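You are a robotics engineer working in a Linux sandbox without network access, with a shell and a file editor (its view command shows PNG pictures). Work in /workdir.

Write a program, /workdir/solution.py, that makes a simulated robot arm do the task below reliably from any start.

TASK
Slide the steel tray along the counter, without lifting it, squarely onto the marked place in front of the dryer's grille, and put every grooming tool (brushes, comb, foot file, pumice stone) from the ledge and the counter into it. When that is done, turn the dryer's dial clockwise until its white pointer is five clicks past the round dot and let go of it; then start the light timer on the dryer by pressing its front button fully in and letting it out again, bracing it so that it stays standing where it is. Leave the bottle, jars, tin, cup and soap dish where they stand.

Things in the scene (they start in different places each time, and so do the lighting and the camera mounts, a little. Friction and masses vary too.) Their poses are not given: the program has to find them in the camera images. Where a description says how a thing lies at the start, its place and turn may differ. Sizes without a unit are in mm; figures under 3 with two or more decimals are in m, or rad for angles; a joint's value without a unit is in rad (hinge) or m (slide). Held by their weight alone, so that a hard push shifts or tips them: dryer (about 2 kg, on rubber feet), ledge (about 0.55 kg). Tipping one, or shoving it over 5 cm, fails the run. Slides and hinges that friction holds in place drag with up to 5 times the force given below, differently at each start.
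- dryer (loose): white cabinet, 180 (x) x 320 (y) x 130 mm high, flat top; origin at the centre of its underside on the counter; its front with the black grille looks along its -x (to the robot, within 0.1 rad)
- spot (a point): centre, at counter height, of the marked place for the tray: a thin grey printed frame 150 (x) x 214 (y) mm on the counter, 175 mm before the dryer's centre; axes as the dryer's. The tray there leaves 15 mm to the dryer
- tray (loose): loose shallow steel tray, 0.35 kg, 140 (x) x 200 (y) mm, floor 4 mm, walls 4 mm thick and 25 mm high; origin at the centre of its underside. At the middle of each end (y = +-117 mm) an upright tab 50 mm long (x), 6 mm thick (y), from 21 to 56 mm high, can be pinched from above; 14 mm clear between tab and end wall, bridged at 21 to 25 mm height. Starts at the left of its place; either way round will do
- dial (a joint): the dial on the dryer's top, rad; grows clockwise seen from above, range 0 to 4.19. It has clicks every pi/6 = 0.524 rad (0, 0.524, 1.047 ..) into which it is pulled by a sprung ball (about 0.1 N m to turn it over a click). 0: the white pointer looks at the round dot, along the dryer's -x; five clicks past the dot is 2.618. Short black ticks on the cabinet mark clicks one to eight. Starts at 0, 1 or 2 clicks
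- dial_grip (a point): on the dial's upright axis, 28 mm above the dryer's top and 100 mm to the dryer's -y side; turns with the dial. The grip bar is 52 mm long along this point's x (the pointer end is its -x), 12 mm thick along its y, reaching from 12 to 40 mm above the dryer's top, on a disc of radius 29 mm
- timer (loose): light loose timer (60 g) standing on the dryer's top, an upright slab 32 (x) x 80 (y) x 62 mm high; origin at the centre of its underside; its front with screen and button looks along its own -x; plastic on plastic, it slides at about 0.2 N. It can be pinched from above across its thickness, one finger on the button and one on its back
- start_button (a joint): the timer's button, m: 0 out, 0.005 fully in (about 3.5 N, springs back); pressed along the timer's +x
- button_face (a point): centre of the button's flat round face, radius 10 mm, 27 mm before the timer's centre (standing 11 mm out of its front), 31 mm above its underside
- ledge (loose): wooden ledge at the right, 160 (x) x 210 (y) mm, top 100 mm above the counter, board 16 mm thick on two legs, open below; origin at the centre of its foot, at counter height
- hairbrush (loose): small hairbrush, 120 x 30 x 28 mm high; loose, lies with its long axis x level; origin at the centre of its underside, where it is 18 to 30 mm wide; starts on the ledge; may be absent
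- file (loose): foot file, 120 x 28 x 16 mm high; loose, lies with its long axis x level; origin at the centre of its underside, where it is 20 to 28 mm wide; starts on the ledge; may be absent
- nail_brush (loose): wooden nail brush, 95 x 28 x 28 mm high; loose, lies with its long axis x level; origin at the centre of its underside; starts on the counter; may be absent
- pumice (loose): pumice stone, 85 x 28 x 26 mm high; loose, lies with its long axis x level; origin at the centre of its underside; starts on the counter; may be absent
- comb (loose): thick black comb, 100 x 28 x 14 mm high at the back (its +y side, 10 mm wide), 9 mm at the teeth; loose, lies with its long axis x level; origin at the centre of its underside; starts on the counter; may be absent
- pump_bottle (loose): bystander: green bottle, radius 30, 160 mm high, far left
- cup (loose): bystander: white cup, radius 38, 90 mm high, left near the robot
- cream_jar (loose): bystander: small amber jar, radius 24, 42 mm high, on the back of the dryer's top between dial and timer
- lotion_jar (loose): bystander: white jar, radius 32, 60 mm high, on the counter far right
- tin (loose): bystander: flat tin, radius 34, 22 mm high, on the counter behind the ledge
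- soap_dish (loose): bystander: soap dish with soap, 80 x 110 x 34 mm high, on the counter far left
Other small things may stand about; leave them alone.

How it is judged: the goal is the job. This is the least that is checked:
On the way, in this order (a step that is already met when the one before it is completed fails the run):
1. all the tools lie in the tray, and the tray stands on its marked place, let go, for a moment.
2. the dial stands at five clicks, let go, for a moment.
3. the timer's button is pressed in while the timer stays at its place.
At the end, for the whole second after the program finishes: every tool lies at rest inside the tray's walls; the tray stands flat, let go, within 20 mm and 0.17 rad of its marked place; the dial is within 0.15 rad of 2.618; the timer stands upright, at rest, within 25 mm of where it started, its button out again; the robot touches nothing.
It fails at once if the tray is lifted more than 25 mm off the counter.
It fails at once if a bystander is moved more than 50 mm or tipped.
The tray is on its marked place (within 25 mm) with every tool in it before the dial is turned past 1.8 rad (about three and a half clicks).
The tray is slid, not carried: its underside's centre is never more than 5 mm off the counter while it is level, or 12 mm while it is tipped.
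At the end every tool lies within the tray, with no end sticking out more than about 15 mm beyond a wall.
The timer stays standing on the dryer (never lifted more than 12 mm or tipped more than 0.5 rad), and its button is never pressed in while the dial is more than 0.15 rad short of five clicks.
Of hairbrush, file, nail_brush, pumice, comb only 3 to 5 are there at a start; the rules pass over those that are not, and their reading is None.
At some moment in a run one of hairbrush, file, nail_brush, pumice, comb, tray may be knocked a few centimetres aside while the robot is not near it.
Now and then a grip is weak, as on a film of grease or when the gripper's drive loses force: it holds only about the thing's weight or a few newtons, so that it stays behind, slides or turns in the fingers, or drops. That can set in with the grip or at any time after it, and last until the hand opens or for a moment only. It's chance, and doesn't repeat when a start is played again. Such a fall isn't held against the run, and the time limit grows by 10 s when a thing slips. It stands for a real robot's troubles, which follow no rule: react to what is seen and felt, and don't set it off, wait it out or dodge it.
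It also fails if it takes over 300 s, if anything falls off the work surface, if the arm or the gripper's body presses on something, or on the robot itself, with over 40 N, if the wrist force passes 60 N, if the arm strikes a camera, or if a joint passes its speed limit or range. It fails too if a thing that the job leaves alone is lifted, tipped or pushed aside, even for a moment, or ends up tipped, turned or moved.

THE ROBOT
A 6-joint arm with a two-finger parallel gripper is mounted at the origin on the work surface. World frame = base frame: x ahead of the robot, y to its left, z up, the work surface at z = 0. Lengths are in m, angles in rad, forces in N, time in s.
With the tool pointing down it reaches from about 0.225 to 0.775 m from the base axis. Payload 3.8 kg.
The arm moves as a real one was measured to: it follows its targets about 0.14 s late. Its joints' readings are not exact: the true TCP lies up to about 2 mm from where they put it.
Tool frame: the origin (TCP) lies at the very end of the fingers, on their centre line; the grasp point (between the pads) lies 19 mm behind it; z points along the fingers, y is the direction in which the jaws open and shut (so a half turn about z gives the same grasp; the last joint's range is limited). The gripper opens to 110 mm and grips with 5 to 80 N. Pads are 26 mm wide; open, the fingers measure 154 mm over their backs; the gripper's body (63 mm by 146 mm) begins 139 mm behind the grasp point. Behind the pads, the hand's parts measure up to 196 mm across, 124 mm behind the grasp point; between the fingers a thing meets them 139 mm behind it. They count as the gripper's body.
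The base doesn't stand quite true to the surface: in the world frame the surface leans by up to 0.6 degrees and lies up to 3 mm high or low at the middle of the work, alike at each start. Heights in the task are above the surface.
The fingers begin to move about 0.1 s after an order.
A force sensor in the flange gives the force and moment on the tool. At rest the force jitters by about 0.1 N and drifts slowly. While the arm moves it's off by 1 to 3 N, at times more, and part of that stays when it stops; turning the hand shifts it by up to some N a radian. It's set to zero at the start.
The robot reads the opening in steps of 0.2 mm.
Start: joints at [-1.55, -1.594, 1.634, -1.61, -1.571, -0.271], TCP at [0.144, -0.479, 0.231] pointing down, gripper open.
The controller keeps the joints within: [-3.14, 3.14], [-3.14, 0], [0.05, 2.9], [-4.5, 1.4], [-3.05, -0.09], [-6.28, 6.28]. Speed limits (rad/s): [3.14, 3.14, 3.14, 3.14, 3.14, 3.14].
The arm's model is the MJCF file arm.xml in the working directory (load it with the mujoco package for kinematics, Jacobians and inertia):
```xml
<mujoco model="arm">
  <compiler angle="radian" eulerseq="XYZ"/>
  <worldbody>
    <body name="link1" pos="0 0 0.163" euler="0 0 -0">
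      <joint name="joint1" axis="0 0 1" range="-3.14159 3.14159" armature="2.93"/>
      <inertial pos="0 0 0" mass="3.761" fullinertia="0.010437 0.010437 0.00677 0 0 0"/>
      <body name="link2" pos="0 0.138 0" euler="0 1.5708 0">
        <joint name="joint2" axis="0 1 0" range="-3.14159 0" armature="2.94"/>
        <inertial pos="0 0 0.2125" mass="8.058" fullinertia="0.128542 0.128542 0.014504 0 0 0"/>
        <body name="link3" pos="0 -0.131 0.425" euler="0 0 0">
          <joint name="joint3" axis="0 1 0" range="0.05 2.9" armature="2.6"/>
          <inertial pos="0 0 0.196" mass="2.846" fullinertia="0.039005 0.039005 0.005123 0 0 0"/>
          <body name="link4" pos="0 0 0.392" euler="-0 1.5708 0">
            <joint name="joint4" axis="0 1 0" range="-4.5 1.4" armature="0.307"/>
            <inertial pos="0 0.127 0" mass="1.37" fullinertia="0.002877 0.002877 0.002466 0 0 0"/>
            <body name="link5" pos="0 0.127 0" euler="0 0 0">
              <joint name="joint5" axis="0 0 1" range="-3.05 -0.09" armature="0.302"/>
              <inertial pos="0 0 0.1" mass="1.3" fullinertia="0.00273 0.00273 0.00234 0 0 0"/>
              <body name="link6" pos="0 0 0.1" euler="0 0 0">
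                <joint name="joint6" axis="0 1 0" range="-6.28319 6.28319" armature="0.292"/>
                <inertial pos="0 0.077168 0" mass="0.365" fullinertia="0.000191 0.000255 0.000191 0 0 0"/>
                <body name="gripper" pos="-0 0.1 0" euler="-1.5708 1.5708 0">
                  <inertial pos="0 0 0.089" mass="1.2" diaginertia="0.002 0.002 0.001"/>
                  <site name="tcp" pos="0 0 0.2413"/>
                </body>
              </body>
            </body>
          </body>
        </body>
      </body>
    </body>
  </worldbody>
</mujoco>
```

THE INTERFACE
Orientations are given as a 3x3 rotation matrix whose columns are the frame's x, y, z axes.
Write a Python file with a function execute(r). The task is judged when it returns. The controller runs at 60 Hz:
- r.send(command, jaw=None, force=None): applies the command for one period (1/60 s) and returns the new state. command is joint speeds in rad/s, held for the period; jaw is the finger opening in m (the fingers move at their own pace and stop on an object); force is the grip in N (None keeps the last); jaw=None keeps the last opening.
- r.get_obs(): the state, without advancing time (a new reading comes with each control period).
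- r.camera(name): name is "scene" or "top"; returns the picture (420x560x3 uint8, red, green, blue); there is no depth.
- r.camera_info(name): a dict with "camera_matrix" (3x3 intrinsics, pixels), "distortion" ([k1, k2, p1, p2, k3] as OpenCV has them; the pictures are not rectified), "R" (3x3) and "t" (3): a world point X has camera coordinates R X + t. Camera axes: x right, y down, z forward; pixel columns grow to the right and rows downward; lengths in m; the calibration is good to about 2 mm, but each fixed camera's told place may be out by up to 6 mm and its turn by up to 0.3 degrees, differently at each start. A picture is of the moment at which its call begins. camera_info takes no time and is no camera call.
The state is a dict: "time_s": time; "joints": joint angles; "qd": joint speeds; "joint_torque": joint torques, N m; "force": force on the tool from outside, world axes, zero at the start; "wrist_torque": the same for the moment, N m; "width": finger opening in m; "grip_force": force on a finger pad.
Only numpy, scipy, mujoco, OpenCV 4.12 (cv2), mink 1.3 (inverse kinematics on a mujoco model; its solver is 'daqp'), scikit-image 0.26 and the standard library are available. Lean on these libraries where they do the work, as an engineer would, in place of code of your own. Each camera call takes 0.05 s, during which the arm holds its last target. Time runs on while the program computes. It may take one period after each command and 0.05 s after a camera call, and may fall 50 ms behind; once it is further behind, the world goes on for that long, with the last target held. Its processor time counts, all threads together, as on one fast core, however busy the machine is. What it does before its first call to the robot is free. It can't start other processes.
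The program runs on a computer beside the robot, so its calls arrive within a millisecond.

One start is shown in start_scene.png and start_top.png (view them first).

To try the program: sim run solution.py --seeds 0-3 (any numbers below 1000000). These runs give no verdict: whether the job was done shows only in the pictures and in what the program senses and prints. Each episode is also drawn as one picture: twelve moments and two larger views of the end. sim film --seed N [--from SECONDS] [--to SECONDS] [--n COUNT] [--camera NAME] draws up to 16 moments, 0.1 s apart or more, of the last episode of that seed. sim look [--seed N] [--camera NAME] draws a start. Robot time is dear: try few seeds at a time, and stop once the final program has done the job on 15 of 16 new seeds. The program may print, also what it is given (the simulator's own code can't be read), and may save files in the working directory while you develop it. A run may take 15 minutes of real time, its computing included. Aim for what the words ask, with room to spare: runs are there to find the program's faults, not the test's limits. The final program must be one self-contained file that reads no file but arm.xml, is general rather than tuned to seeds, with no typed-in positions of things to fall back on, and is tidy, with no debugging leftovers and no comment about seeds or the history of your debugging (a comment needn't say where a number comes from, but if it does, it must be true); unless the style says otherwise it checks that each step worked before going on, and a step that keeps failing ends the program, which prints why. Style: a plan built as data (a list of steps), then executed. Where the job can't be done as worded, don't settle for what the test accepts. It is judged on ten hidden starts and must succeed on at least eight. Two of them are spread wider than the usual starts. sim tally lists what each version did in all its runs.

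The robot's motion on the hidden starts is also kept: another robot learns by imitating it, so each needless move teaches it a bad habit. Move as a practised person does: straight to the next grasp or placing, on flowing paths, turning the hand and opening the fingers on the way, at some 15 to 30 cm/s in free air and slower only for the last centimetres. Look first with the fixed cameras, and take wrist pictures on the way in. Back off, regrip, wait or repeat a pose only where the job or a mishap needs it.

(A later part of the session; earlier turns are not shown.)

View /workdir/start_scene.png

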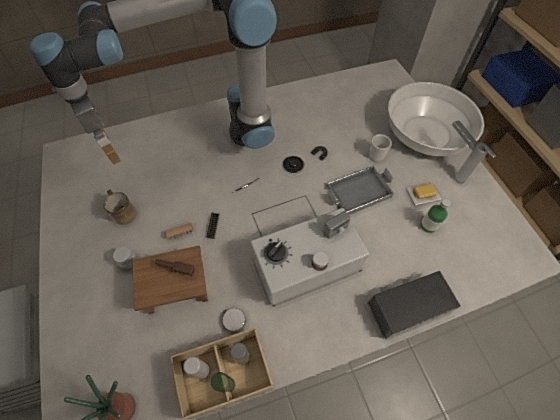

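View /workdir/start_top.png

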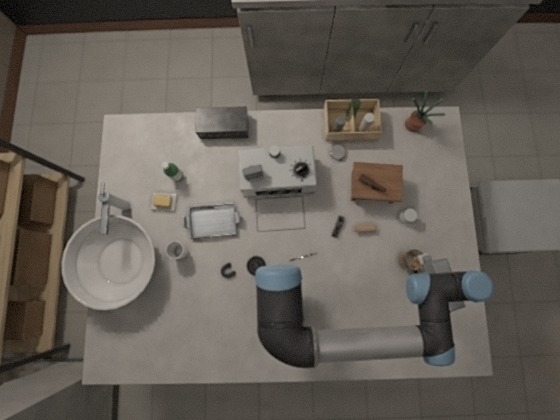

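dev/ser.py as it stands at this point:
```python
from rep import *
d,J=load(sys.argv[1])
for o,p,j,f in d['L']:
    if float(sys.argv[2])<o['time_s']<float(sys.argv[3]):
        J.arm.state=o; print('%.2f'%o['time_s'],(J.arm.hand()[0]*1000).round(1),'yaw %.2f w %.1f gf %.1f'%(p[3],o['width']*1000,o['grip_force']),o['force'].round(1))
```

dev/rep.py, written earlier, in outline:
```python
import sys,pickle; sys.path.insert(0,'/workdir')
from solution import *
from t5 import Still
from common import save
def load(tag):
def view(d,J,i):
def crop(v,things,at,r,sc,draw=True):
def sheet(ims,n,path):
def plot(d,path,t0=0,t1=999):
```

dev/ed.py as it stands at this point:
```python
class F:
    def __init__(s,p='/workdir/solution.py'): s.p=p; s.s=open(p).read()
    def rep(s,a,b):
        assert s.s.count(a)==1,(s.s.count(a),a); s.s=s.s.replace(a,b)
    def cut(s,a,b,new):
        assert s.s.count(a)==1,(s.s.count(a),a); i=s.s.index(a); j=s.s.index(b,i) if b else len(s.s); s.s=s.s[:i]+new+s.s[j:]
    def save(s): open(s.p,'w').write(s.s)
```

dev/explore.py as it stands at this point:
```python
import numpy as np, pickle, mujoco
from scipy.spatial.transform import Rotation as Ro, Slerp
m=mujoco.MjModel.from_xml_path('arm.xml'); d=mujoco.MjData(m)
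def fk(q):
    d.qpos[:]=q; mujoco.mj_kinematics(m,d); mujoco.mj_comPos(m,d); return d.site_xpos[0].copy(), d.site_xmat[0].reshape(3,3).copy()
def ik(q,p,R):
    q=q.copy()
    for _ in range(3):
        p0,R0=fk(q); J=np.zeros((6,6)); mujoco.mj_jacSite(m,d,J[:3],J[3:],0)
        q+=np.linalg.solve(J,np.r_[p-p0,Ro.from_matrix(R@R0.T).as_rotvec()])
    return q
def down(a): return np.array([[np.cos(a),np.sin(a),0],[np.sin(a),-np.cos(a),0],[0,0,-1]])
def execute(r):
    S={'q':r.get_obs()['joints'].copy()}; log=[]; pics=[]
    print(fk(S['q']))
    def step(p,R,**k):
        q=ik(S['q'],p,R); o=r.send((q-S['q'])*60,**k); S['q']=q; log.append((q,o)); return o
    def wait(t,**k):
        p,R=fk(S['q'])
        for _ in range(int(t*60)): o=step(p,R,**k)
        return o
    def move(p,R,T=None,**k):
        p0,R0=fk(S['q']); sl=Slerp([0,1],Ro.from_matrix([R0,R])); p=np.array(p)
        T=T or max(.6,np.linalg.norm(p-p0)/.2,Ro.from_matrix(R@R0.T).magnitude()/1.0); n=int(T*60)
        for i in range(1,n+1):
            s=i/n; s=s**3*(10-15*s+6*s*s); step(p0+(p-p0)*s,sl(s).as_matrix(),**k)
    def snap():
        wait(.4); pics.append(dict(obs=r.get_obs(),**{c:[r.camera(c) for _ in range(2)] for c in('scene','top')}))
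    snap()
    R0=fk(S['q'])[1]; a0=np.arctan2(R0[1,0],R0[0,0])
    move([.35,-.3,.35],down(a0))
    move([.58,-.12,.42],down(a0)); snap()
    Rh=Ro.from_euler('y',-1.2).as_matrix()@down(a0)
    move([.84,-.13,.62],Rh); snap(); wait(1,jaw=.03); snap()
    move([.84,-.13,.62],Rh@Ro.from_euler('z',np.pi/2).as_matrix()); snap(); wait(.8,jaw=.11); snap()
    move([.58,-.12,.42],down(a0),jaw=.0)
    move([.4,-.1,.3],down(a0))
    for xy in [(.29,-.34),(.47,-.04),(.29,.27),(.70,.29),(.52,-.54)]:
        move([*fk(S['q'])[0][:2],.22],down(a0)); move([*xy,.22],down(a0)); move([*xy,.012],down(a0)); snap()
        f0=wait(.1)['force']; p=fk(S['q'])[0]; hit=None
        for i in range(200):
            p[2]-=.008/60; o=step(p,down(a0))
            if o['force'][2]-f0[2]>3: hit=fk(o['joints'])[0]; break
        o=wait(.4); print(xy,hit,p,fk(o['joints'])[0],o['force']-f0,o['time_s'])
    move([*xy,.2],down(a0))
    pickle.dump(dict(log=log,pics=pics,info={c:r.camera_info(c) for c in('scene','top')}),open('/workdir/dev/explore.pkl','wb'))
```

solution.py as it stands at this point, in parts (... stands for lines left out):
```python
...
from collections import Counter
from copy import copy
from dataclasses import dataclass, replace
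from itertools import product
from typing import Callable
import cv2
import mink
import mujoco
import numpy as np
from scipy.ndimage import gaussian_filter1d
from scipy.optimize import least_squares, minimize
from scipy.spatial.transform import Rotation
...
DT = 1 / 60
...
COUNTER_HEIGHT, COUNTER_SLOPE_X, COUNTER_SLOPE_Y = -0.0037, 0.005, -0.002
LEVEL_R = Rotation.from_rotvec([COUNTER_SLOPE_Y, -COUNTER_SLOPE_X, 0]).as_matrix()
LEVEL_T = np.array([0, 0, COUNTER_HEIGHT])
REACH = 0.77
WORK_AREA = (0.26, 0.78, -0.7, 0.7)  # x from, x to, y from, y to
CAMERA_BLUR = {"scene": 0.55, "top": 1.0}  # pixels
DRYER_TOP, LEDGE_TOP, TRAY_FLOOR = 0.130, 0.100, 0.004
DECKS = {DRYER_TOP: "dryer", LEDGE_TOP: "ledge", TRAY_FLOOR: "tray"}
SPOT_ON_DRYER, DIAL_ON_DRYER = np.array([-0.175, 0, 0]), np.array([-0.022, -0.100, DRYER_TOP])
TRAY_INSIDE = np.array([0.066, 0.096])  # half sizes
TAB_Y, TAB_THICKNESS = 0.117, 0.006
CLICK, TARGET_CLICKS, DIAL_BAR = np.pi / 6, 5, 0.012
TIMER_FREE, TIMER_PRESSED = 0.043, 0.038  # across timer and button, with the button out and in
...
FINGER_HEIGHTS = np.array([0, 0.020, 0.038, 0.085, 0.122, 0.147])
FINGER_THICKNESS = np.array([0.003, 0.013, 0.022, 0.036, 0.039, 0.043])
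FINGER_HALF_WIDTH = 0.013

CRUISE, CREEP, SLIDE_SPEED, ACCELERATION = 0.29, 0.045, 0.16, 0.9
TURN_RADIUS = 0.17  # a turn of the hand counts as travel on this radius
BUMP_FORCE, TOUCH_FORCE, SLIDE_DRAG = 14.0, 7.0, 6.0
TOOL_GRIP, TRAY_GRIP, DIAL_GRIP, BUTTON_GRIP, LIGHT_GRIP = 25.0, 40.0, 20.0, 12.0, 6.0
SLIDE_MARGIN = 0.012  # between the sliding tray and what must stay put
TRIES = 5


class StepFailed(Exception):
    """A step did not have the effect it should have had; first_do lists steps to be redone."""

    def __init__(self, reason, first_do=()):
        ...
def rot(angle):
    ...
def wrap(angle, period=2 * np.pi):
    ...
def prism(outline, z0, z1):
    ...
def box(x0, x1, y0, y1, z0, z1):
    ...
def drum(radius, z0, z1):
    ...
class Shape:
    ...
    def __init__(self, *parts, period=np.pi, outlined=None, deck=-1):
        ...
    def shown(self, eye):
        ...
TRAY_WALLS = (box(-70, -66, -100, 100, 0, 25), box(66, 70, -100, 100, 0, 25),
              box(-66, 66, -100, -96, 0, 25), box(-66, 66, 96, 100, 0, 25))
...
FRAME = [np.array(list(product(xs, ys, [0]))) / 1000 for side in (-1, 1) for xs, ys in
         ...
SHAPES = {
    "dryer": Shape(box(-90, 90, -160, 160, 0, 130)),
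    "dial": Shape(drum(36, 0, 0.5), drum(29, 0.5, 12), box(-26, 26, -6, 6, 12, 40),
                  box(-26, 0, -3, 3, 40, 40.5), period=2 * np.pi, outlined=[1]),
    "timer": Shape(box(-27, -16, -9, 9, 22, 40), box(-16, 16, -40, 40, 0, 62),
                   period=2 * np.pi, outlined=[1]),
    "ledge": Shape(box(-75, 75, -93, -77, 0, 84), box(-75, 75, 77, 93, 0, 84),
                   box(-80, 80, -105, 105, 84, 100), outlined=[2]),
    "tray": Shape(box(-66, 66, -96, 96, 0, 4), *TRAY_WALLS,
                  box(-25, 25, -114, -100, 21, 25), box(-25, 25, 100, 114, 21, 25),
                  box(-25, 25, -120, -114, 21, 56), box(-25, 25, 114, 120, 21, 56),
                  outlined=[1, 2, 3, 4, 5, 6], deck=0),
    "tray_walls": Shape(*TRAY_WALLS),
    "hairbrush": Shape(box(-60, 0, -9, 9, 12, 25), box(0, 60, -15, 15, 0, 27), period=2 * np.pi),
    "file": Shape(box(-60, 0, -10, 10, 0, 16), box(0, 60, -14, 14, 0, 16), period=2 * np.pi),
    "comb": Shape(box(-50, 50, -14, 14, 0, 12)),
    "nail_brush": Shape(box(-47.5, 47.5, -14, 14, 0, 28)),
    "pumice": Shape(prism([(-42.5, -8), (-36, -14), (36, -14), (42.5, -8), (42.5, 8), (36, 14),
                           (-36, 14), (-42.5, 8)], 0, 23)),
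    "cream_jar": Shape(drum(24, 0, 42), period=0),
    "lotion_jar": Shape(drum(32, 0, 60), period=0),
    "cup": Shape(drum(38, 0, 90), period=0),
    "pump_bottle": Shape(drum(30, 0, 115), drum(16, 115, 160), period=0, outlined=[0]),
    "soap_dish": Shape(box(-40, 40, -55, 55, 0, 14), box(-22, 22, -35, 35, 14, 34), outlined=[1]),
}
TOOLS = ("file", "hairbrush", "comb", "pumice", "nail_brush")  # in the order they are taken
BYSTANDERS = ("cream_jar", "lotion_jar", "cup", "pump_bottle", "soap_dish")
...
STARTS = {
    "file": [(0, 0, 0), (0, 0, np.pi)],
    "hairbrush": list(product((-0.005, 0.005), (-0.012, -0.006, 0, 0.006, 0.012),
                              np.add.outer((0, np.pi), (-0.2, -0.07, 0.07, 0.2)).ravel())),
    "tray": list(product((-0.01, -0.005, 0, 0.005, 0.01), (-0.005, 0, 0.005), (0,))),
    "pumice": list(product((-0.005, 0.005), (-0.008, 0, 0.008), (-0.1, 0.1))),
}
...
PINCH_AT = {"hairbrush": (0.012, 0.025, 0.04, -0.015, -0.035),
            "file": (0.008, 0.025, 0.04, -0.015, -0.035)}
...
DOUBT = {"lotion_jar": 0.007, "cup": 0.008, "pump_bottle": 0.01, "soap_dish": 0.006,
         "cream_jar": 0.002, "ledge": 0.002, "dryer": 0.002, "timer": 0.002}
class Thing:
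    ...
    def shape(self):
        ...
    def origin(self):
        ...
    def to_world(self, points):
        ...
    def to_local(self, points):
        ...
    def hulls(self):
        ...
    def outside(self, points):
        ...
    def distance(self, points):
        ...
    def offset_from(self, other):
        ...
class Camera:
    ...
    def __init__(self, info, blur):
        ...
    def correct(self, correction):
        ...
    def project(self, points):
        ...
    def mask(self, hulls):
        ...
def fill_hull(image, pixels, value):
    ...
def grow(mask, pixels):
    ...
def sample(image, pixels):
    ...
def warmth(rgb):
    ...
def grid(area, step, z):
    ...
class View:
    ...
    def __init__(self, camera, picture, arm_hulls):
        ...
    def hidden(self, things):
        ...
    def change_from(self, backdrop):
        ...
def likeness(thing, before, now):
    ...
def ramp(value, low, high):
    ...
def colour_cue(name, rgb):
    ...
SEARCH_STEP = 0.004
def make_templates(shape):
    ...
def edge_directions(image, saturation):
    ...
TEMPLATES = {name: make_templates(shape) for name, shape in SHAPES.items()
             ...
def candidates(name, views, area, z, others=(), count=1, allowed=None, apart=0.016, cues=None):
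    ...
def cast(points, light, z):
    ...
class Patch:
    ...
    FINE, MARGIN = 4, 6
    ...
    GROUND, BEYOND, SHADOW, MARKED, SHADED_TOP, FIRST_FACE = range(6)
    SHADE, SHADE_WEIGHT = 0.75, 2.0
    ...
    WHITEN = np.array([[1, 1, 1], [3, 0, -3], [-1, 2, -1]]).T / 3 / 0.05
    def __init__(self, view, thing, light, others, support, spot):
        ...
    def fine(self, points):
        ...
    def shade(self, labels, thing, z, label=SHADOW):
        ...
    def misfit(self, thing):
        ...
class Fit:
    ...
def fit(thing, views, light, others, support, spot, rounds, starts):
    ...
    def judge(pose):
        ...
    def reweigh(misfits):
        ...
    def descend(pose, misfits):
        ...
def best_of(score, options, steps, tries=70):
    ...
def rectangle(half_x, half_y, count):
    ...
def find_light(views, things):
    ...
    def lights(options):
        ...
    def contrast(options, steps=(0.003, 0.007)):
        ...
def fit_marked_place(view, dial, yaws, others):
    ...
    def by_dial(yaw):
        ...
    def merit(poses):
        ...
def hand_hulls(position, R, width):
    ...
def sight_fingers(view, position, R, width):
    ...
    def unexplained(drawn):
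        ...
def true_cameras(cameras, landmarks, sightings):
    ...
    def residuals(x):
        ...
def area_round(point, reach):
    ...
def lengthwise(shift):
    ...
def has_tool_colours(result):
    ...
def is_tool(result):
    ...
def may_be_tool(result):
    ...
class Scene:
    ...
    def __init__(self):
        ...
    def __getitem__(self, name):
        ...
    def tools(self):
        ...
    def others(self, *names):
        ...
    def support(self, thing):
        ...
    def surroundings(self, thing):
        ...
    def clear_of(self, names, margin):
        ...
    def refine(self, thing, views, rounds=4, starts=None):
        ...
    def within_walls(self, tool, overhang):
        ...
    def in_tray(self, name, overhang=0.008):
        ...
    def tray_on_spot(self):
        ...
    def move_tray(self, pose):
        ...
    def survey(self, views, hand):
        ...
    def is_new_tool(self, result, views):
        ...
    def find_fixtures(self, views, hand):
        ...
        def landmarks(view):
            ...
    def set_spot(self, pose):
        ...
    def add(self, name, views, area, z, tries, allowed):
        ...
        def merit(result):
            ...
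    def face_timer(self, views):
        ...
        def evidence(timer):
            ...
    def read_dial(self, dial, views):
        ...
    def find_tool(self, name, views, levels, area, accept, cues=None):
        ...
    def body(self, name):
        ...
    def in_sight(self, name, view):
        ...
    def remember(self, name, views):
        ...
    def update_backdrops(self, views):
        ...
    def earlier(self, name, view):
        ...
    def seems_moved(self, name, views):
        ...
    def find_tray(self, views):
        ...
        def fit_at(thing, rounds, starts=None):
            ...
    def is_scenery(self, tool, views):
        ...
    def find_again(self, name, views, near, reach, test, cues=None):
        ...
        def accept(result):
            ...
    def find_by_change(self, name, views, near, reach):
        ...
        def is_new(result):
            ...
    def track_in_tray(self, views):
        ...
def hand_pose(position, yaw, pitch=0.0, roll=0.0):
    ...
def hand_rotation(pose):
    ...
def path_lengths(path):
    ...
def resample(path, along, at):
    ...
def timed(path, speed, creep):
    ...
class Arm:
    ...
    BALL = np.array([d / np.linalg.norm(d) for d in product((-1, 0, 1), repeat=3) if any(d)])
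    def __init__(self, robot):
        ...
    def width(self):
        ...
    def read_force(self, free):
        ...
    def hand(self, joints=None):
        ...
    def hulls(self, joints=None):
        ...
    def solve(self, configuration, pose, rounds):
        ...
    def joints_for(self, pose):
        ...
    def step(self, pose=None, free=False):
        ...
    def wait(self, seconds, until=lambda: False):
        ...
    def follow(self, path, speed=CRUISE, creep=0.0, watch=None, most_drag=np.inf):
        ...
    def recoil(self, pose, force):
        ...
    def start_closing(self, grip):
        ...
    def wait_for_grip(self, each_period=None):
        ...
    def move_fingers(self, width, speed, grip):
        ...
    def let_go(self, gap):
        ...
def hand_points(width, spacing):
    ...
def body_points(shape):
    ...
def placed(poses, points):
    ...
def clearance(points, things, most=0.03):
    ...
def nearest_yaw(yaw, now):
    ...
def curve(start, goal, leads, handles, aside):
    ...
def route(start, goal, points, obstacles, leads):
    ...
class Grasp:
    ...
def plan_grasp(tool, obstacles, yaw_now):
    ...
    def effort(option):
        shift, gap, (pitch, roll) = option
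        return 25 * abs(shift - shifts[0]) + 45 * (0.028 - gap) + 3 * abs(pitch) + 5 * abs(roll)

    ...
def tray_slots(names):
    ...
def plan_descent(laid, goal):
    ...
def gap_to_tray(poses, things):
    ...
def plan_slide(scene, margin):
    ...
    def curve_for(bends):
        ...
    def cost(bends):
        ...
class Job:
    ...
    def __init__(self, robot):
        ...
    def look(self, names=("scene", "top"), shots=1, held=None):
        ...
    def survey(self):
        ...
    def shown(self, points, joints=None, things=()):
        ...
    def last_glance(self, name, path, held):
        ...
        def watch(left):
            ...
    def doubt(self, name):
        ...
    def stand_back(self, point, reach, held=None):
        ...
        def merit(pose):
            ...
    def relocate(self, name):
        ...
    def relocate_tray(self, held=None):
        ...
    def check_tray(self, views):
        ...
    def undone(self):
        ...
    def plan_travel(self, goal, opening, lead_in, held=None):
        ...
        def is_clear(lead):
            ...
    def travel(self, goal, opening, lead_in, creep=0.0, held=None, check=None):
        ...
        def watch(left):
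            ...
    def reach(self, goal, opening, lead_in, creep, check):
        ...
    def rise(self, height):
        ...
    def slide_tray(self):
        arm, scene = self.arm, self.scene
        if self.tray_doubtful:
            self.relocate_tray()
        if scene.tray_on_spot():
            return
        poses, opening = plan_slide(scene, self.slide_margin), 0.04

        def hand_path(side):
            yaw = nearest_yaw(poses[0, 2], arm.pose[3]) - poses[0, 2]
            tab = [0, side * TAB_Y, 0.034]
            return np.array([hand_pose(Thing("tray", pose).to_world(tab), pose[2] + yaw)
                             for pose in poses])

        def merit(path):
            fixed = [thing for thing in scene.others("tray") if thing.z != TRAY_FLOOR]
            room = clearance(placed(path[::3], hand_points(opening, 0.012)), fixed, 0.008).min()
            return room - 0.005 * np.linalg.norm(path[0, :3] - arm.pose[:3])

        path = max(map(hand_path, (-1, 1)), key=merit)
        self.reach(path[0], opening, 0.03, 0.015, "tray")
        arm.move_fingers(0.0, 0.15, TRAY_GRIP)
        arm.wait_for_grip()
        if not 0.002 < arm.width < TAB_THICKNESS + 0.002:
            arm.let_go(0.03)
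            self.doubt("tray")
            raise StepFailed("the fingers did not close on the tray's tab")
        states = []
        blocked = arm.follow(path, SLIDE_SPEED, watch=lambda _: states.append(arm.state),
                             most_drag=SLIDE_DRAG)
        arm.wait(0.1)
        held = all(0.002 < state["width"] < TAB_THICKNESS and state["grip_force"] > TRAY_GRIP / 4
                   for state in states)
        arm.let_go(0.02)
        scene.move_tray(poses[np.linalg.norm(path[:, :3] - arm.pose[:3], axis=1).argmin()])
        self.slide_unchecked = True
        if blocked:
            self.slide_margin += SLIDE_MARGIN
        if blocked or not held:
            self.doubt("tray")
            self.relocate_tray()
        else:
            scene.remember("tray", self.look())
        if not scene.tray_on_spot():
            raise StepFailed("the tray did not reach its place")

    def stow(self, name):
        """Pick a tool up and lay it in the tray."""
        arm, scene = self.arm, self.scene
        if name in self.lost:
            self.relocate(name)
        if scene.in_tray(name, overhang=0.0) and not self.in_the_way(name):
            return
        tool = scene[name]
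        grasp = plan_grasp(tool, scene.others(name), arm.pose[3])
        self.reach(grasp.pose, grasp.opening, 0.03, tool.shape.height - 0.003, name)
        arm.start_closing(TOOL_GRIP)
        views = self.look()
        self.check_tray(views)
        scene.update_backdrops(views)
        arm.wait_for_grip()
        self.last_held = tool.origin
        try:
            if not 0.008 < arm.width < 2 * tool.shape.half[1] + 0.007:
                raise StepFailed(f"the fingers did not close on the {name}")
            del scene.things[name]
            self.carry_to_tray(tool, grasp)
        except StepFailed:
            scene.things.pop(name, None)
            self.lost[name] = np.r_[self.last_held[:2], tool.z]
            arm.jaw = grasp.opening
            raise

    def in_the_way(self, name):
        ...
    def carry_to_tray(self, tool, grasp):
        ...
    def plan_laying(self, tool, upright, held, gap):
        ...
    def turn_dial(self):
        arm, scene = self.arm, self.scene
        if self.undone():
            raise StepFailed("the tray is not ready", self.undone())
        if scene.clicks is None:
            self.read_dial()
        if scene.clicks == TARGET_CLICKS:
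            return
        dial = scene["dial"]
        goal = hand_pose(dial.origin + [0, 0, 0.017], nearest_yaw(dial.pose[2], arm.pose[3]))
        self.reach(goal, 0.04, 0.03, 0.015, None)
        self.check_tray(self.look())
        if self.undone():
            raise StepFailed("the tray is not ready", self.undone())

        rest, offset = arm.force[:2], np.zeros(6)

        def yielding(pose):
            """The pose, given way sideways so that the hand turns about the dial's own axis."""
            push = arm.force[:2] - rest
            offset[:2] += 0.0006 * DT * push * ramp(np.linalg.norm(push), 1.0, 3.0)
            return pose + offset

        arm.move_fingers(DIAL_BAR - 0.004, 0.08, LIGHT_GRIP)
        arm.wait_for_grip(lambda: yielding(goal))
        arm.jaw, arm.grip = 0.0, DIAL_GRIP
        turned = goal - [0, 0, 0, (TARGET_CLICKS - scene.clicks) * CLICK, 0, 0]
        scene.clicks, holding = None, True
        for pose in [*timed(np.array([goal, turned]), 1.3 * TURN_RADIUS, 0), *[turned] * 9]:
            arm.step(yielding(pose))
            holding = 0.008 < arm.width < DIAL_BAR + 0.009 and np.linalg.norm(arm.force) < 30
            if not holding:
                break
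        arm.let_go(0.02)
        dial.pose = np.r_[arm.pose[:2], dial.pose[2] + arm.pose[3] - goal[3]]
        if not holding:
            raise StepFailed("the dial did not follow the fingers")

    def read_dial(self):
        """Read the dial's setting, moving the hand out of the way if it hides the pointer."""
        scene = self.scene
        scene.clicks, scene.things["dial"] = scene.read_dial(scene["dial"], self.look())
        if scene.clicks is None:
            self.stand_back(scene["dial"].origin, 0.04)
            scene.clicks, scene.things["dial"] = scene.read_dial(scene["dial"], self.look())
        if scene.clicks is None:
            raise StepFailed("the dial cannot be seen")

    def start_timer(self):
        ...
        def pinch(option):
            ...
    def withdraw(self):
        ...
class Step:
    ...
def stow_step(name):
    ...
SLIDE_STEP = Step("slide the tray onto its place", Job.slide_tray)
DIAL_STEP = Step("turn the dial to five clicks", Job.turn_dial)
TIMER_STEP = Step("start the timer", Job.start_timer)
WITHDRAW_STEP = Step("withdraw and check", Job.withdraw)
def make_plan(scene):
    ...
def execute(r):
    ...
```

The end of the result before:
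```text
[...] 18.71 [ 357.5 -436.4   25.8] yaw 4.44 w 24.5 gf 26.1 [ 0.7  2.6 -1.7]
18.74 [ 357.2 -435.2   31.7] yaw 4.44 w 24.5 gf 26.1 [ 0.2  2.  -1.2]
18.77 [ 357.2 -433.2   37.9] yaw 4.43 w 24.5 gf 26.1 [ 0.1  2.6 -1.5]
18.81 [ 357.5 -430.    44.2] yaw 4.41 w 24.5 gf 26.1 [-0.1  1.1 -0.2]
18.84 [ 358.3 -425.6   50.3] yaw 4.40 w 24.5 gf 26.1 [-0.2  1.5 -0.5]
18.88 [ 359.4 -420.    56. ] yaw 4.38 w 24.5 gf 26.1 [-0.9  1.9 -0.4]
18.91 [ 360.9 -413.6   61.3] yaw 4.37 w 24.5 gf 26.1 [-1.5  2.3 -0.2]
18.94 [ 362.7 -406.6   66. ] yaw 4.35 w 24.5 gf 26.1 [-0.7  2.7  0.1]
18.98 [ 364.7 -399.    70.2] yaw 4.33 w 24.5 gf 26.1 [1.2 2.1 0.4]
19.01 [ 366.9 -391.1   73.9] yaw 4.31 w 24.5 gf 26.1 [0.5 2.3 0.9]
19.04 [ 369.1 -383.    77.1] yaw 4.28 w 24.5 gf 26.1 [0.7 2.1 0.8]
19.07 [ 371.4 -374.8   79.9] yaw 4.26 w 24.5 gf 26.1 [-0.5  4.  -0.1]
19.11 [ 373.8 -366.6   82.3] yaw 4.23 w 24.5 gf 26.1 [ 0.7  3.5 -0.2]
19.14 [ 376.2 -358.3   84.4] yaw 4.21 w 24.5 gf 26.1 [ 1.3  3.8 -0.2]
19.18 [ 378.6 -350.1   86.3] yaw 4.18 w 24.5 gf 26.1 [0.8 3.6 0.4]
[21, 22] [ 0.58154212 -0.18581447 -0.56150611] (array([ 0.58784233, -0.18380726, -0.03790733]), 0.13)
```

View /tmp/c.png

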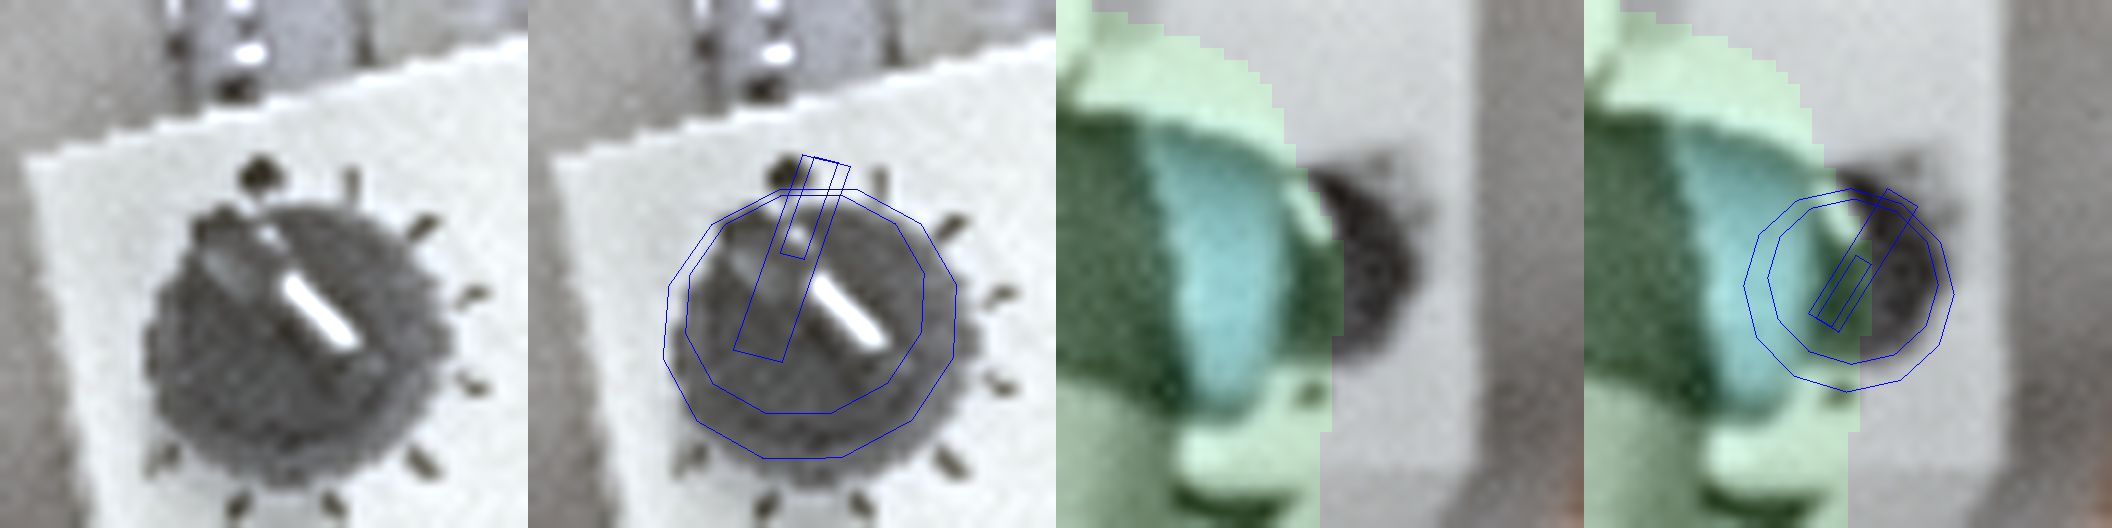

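```bash
cd /workdir && export OPENBLAS_NUM_THREADS=1 OMP_NUM_THREADS=1 && python -c "
import cv2,numpy as np
im=cv2.imread('pics/film_212_228.png'); p=cv2.imread('pics/part_5_228.png')
up=lambda a,s:cv2.resize(np.clip(a*1.35,0,255).astype(np.uint8),(s,s),interpolation=cv2.INTER_CUBIC)
a=up(im[675+140:675+230,600+205:600+295],800)
T=[up(p[r*225+90:r*225+150,c*300+65:c*300+135],266) for r,c in ((1,2),(1,3),(2,0),(2,1),(2,2),(2,3),(3,0),(3,1),(3,2))]
g=np.vstack([np.hstack(T[i:i+3]) for i in (0,3,6)])
cv2.imwrite('/tmp/c.png',np.hstack([a[:798],g]))
"; python dev/ser.py 3506 28.2 31.7 | awk 'NR%8==0'; python - <<'E'
import sys; sys.path.insert(0,'dev')
from rep import *
d,J=load('9047'); 
for l in d['L']:
    if 18.0<l[0]['time_s']<18.25: print(round(l[0]['time_s'],3),l[1].round(3),l[2],l[0]['width'])
E
```

View /tmp/c.png

```text
28.43 [ 587.8 -183.8  147.5] yaw 3.10 w 40.0 gf 0.0 [5.9 4.  0.4]
28.57 [ 587.8 -183.8  147.1] yaw 3.10 w 38.1 gf 0.0 [5.8 3.8 0.9]
28.70 [ 587.8 -183.8  147. ] yaw 3.10 w 29.0 gf 0.0 [5.9 3.9 0.3]
28.83 [ 587.8 -183.8  147. ] yaw 3.10 w 18.7 gf 0.0 [6.1 3.8 0.4]
28.97 [ 587.8 -184.   147. ] yaw 3.10 w 11.5 gf 6.0 [ 6.   2.7 -0.1]
29.10 [ 587.8 -184.   147. ] yaw 3.08 w 10.4 gf 20.0 [ 6.2  3.1 -0.1]
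29.23 [ 587.8 -184.   147. ] yaw 2.98 w 10.7 gf 20.1 [ 6.9  2.4 -0.3]
29.37 [ 587.8 -184.2  147. ] yaw 2.81 w 10.4 gf 20.1 [ 5.   0.5 -0.5]
29.50 [ 587.7 -184.7  147. ] yaw 2.64 w 10.4 gf 20.1 [ 3.5 -1.7 -1. ]
29.63 [ 587.5 -185.2  147. ] yaw 2.46 w 10.4 gf 20.0 [ 1.2 -4.5  0.6]
29.77 [ 587.3 -185.6  147. ] yaw 2.29 w 10.7 gf 20.2 [ 1.4 -5.6 -0.3]
29.90 [ 587.  -186.1  147. ] yaw 2.12 w 10.4 gf 20.1 [-2.3 -4.3  0.9]
30.03 [ 586.6 -186.5  147. ] yaw 1.94 w 10.4 gf 20.0 [-5.2 -5.5  1.2]
30.17 [ 586.2 -186.8  147. ] yaw 1.77 w 10.7 gf 20.2 [-5.7 -4.4  1.8]
30.30 [ 585.6 -187.1  147. ] yaw 1.59 w 10.4 gf 20.1 [-9.2 -3.4  3. ]
30.43 [ 585.  -187.2  147. ] yaw 1.42 w 10.4 gf 20.0 [-9.2 -2.4  3.1]
30.57 [ 584.4 -187.3  147. ] yaw 1.25 w 10.7 gf 20.2 [-10.2  -0.4   4.7]
30.70 [ 583.8 -187.2  146.9] yaw 1.07 w 10.4 gf 20.1 [-11.8   0.6   4.4]
30.83 [ 583.3 -187.1  146.9] yaw 0.90 w 10.4 gf 20.0 [-13.2   2.5   4.6]
30.97 [ 582.8 -186.9  146.9] yaw 0.73 w 10.7 gf 20.2 [-12.2   4.8   3.9]
31.10 [ 582.2 -186.5  146.9] yaw 0.57 w 10.4 gf 20.1 [-11.5   6.7   3.8]
31.23 [ 581.8 -186.2  146.9] yaw 0.49 w 10.4 gf 20.0 [-10.6   8.3   3.9]
31.37 [ 581.6 -185.9  146.9] yaw 0.49 w 10.4 gf 20.0 [-8.8  8.9  2.3]
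31.50 [ 581.4 -185.7  147. ] yaw 0.49 w 10.4 gf 20.0 [-7.1  7.8  2. ]
31.63 [ 581.5 -185.8  147. ] yaw 0.49 w 22.8 gf 0.0 [-4.7  5.4  0.3]
18.008 [ 0.36  -0.438  0.006  4.451  0.     0.12 ] 0.056 0.056019
18.025 [ 0.36  -0.438  0.006  4.451  0.     0.12 ] 0.056 0.056019
18.042 [ 0.36  -0.438  0.006  4.451  0.     0.12 ] 0.056 0.056019
18.058 [ 0.36  -0.438  0.005  4.451  0.     0.12 ] 0.056 0.056019
18.075 [ 0.36  -0.438  0.005  4.451  0.     0.12 ] 0.056 0.056019
18.092 [ 0.36  -0.438  0.005  4.451  0.     0.12 ] 0.0 0.056019
18.208 [ 0.36  -0.438  0.005  4.451  0.     0.12 ] 0.0 0.05112
18.225 [ 0.36  -0.438  0.005  4.451  0.     0.12 ] 0.0 0.04686
18.242 [ 0.36  -0.438  0.005  4.451  0.     0.12 ] 0.0 0.041748
```

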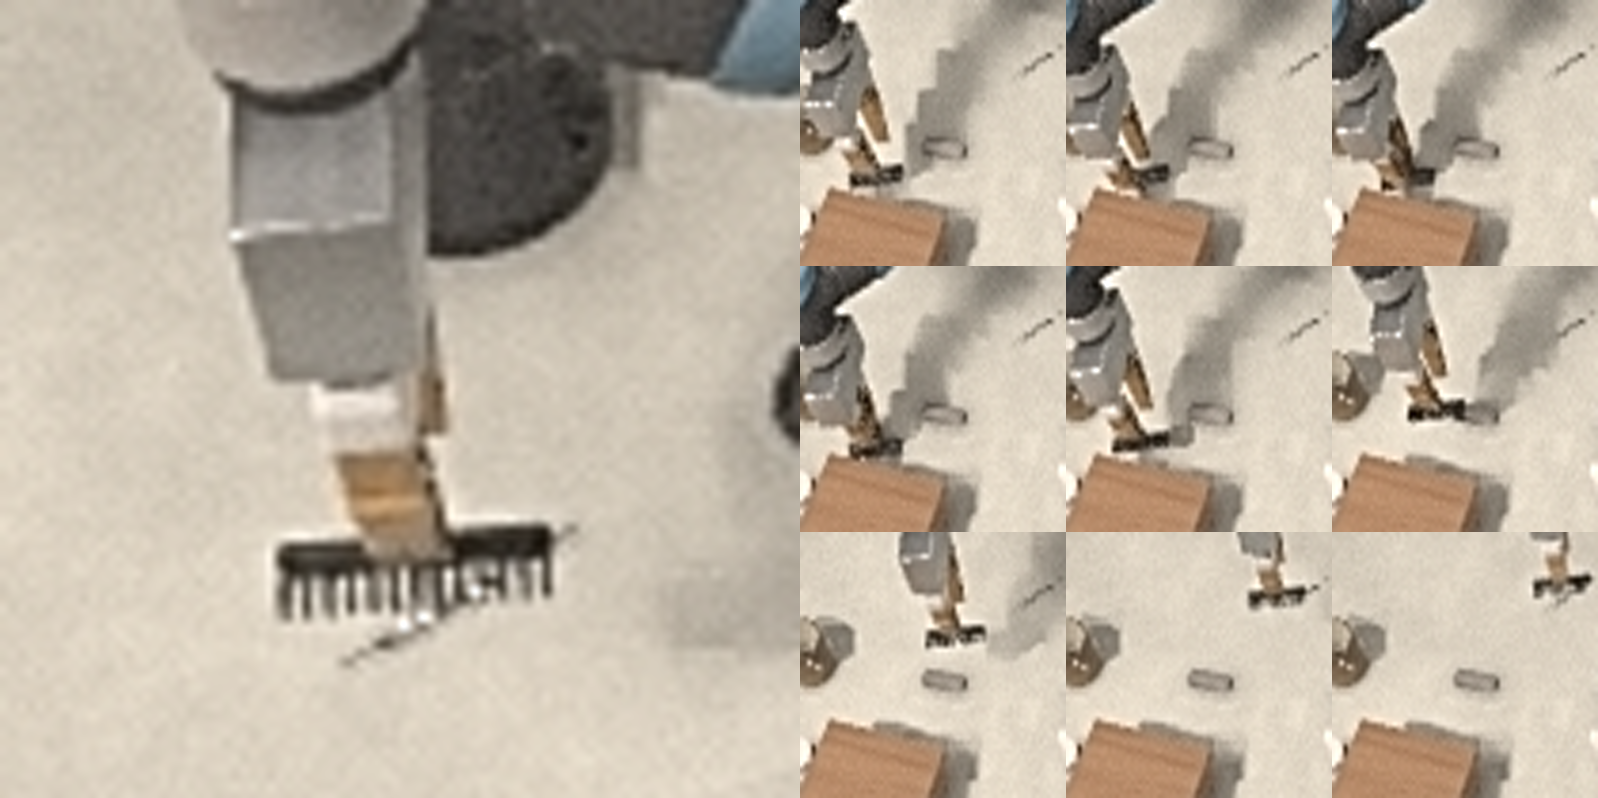

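```bash
cd /workdir/dev && export OPENBLAS_NUM_THREADS=1 OMP_NUM_THREADS=1 PYTHONUNBUFFERED=1 && cat > gr.py <<'E'
import sys,pickle; sys.path.insert(0,'/workdir')
from rep import *
from collections import Counter
C=Counter(); rooms=[]
for fn in('st4.pkl','st5.pkl'):
  for f,_,S,V in pickle.load(open('/workdir/dev/'+fn,'rb')):
    S.things['tray']=S.spot
    for n in('file','comb'):
        if n in S.things:
            g=plan_grasp(S[n],S.others(n),3); C[n,round(abs(g.pose[5]),2),round((g.pose[2]-S[n].z)*1000,1)]+=1; rooms.append(g.room); S.things.pop(n)
    
print(sorted(C.items())); print(np.sort(rooms)[:14].round(4))
E
python gr.py | sed 's/np.float64//g'; cat > e30.py <<'E'
from ed import F
f=F()
f.rep('''SLIDE_MARGIN = 0.012''','''COMB_GRIP = 10.0  # a harder grip can drive a fingertip in between the teeth
SLIDE_MARGIN = 0.012''')
f.rep('arm.start_closing(TOOL_GRIP)','arm.start_closing(COMB_GRIP if name == "comb" else TOOL_GRIP)')
f.rep('''        return 25 * abs(shift - shifts[0]) + 45 * (0.028 - gap) + 3 * abs(pitch) + 5 * abs(roll)
''','''        tilt = 3 * abs(pitch) + (5 if tall else 15) * abs(roll)  # a roll lifts one fingertip
        return 25 * abs(shift - shifts[0]) + 45 * (0.028 - gap) + tilt
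''')
f.rep('''        dial.pose = np.r_[arm.pose[:2], dial.pose[2] + arm.pose[3] - goal[3]]
''','''        dial.pose = dial.pose + [0, 0, arm.pose[3] - goal[3]]
''')
f.rep('''        self.reach(goal, 0.04, 0.03, 0.015, None)
        self.check_tray''','''        clicks, scene.clicks = scene.clicks, None
        self.reach(goal, 0.04, 0.03, 0.015, None)
        self.check_tray''')
f.rep('''(TARGET_CLICKS - scene.clicks) * CLICK, 0, 0]
        scene.clicks, holding = None, True
''','''(TARGET_CLICKS - clicks) * CLICK, 0, 0]
''')
f.rep('''        """Read the dial's setting, moving the hand out of the way if it hides the pointer."""''','''        """Read the dial's setting; unless it is plainly right, again with the hand out of view."""''')
f.rep('''self.look())
        if scene.clicks is None:
            self.stand_back''','''self.look())
        if scene.clicks != TARGET_CLICKS:
            self.stand_back''')
f.save()
E
python e30.py; python gr.py | sed 's/np.float64//g'; cd ..; cat > dev/dl2.py <<'E'
from rep import *
for tag in '3506 9047 d212 d208b d211c 2993 9470 4623 3473 5460 6010 4347 9569 5907 2541 8228 3229 6659'.split():
    d,J=load(tag); S=J.scene; dial=Thing('dial',*d['calls'][0]['things']['dial']); T=Thing('timer',*d['calls'][0]['things']['timer'])
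    for i,(c,o,im) in enumerate(d['P']):
        J.arm.state=o
        if c=='scene' and np.linalg.norm(J.arm.hand()[0][:2]-T.pose[:2])<.02:
            V=[view(d,J,i),view(d,J,i+1)]
            print(tag,S.read_dial(dial,V)[0],[S.read_dial(dial,[v])[0] for v in V],'shifted',''.join(str(S.read_dial(replace(dial,pose=dial.pose+[x,y,0]),V)[0]) for x,y in product((-.003,0,.003),repeat=2))); break
E
python dev/dl2.py; sed -n '/def turn_dial/,/def start_timer/p' solution.py
```

```text
[(('comb', (0.0), (3.0)), 126), (('comb', (0.0), (3.6)), 4), (('comb', (0.0), (5.1)), 1), (('comb', (0.12), (5.4)), 3), (('comb', (0.24), (6.5)), 1), (('comb', (0.24), (7.5)), 1), (('comb', (0.24), (8.7)), 3), (('file', (0.0), (3.0)), 136)]
[0.0008 0.0048 0.0048 0.0048 0.005  0.0051 0.0052 0.0052 0.0054 0.0054
 0.0054 0.0055 0.0056 0.0058]
[(('comb', (0.0), (3.0)), 129), (('comb', (0.0), (3.6)), 4), (('comb', (0.0), (5.1)), 2), (('comb', (0.0), (6.6)), 1), (('comb', (0.12), (4.3)), 1), (('comb', (0.24), (6.5)), 1), (('comb', (0.24), (8.7)), 1), (('file', (0.0), (3.0)), 136)]
[0.0008 0.0048 0.0048 0.0048 0.005  0.0051 0.0051 0.0052 0.0054 0.0054
 0.0054 0.0055 0.0058 0.0059]
3506 5 [5, None] shifted 555555555
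9047 5 [5, None] shifted 555555555
d212 5 [5, None] shifted 555555555
d208b 5 [5, None] shifted 555555555
d211c 5 [5, None] shifted 555555555
2993 5 [5, None] shifted 555555555
9470 5 [5, None] shifted 555555555
4623 5 [5, None] shifted 555555555
3473 5 [5, None] shifted 555555555
5460 5 [5, None] shifted 555555555
6010 5 [5, None] shifted 555555555
4347 5 [5, None] shifted 555555555
9569 5 [5, None] shifted 555555555
5907 5 [5, None] shifted 555555555
2541 5 [5, None] shifted 555555555
8228 5 [5, None] shifted 555555555
3229 5 [5, None] shifted 555555555
6659 5 [5, None] shifted 555555555
    def turn_dial(self):
        arm, scene = self.arm, self.scene
        if self.undone():
            raise StepFailed("the tray is not ready", self.undone())
        if scene.clicks is None:
            self.read_dial()
        if scene.clicks == TARGET_CLICKS:
            return
        dial = scene["dial"]
        goal = hand_pose(dial.origin + [0, 0, 0.017], nearest_yaw(dial.pose[2], arm.pose[3]))
        clicks, scene.clicks = scene.clicks, None
        self.reach(goal, 0.04, 0.03, 0.015, None)
        self.check_tray(self.look())
        if self.undone():
            raise StepFailed("the tray is not ready", self.undone())

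        rest, offset = arm.force[:2], np.zeros(6)

        def yielding(pose):
            """The pose, given way sideways so that the hand turns about the dial's own axis."""
            push = arm.force[:2] - rest
            offset[:2] += 0.0006 * DT * push * ramp(np.linalg.norm(push), 1.0, 3.0)
            return pose + offset

        arm.move_fingers(DIAL_BAR - 0.004, 0.08, LIGHT_GRIP)
        arm.wait_for_grip(lambda: yielding(goal))
        arm.jaw, arm.grip = 0.0, DIAL_GRIP
        turned = goal - [0, 0, 0, (TARGET_CLICKS - clicks) * CLICK, 0, 0]
        for pose in [*timed(np.array([goal, turned]), 1.3 * TURN_RADIUS, 0), *[turned] * 9]:
            arm.step(yielding(pose))
            holding = 0.008 < arm.width < DIAL_BAR + 0.009 and np.linalg.norm(arm.force) < 30
            if not holding:
                break
        arm.let_go(0.02)
        dial.pose = dial.pose + [0, 0, arm.pose[3] - goal[3]]
        if not holding:
            raise StepFailed("the dial did not follow the fingers")

    def read_dial(self):
        """Read the dial's setting; unless it is plainly right, again with the hand out of view."""
        scene = self.scene
        scene.clicks, scene.things["dial"] = scene.read_dial(scene["dial"], self.look())
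        if scene.clicks != TARGET_CLICKS:
            self.stand_back(scene["dial"].origin, 0.04)
            scene.clicks, scene.things["dial"] = scene.read_dial(scene["dial"], self.look())
        if scene.clicks is None:
            raise StepFailed("the dial cannot be seen")

    def start_timer(self):
```

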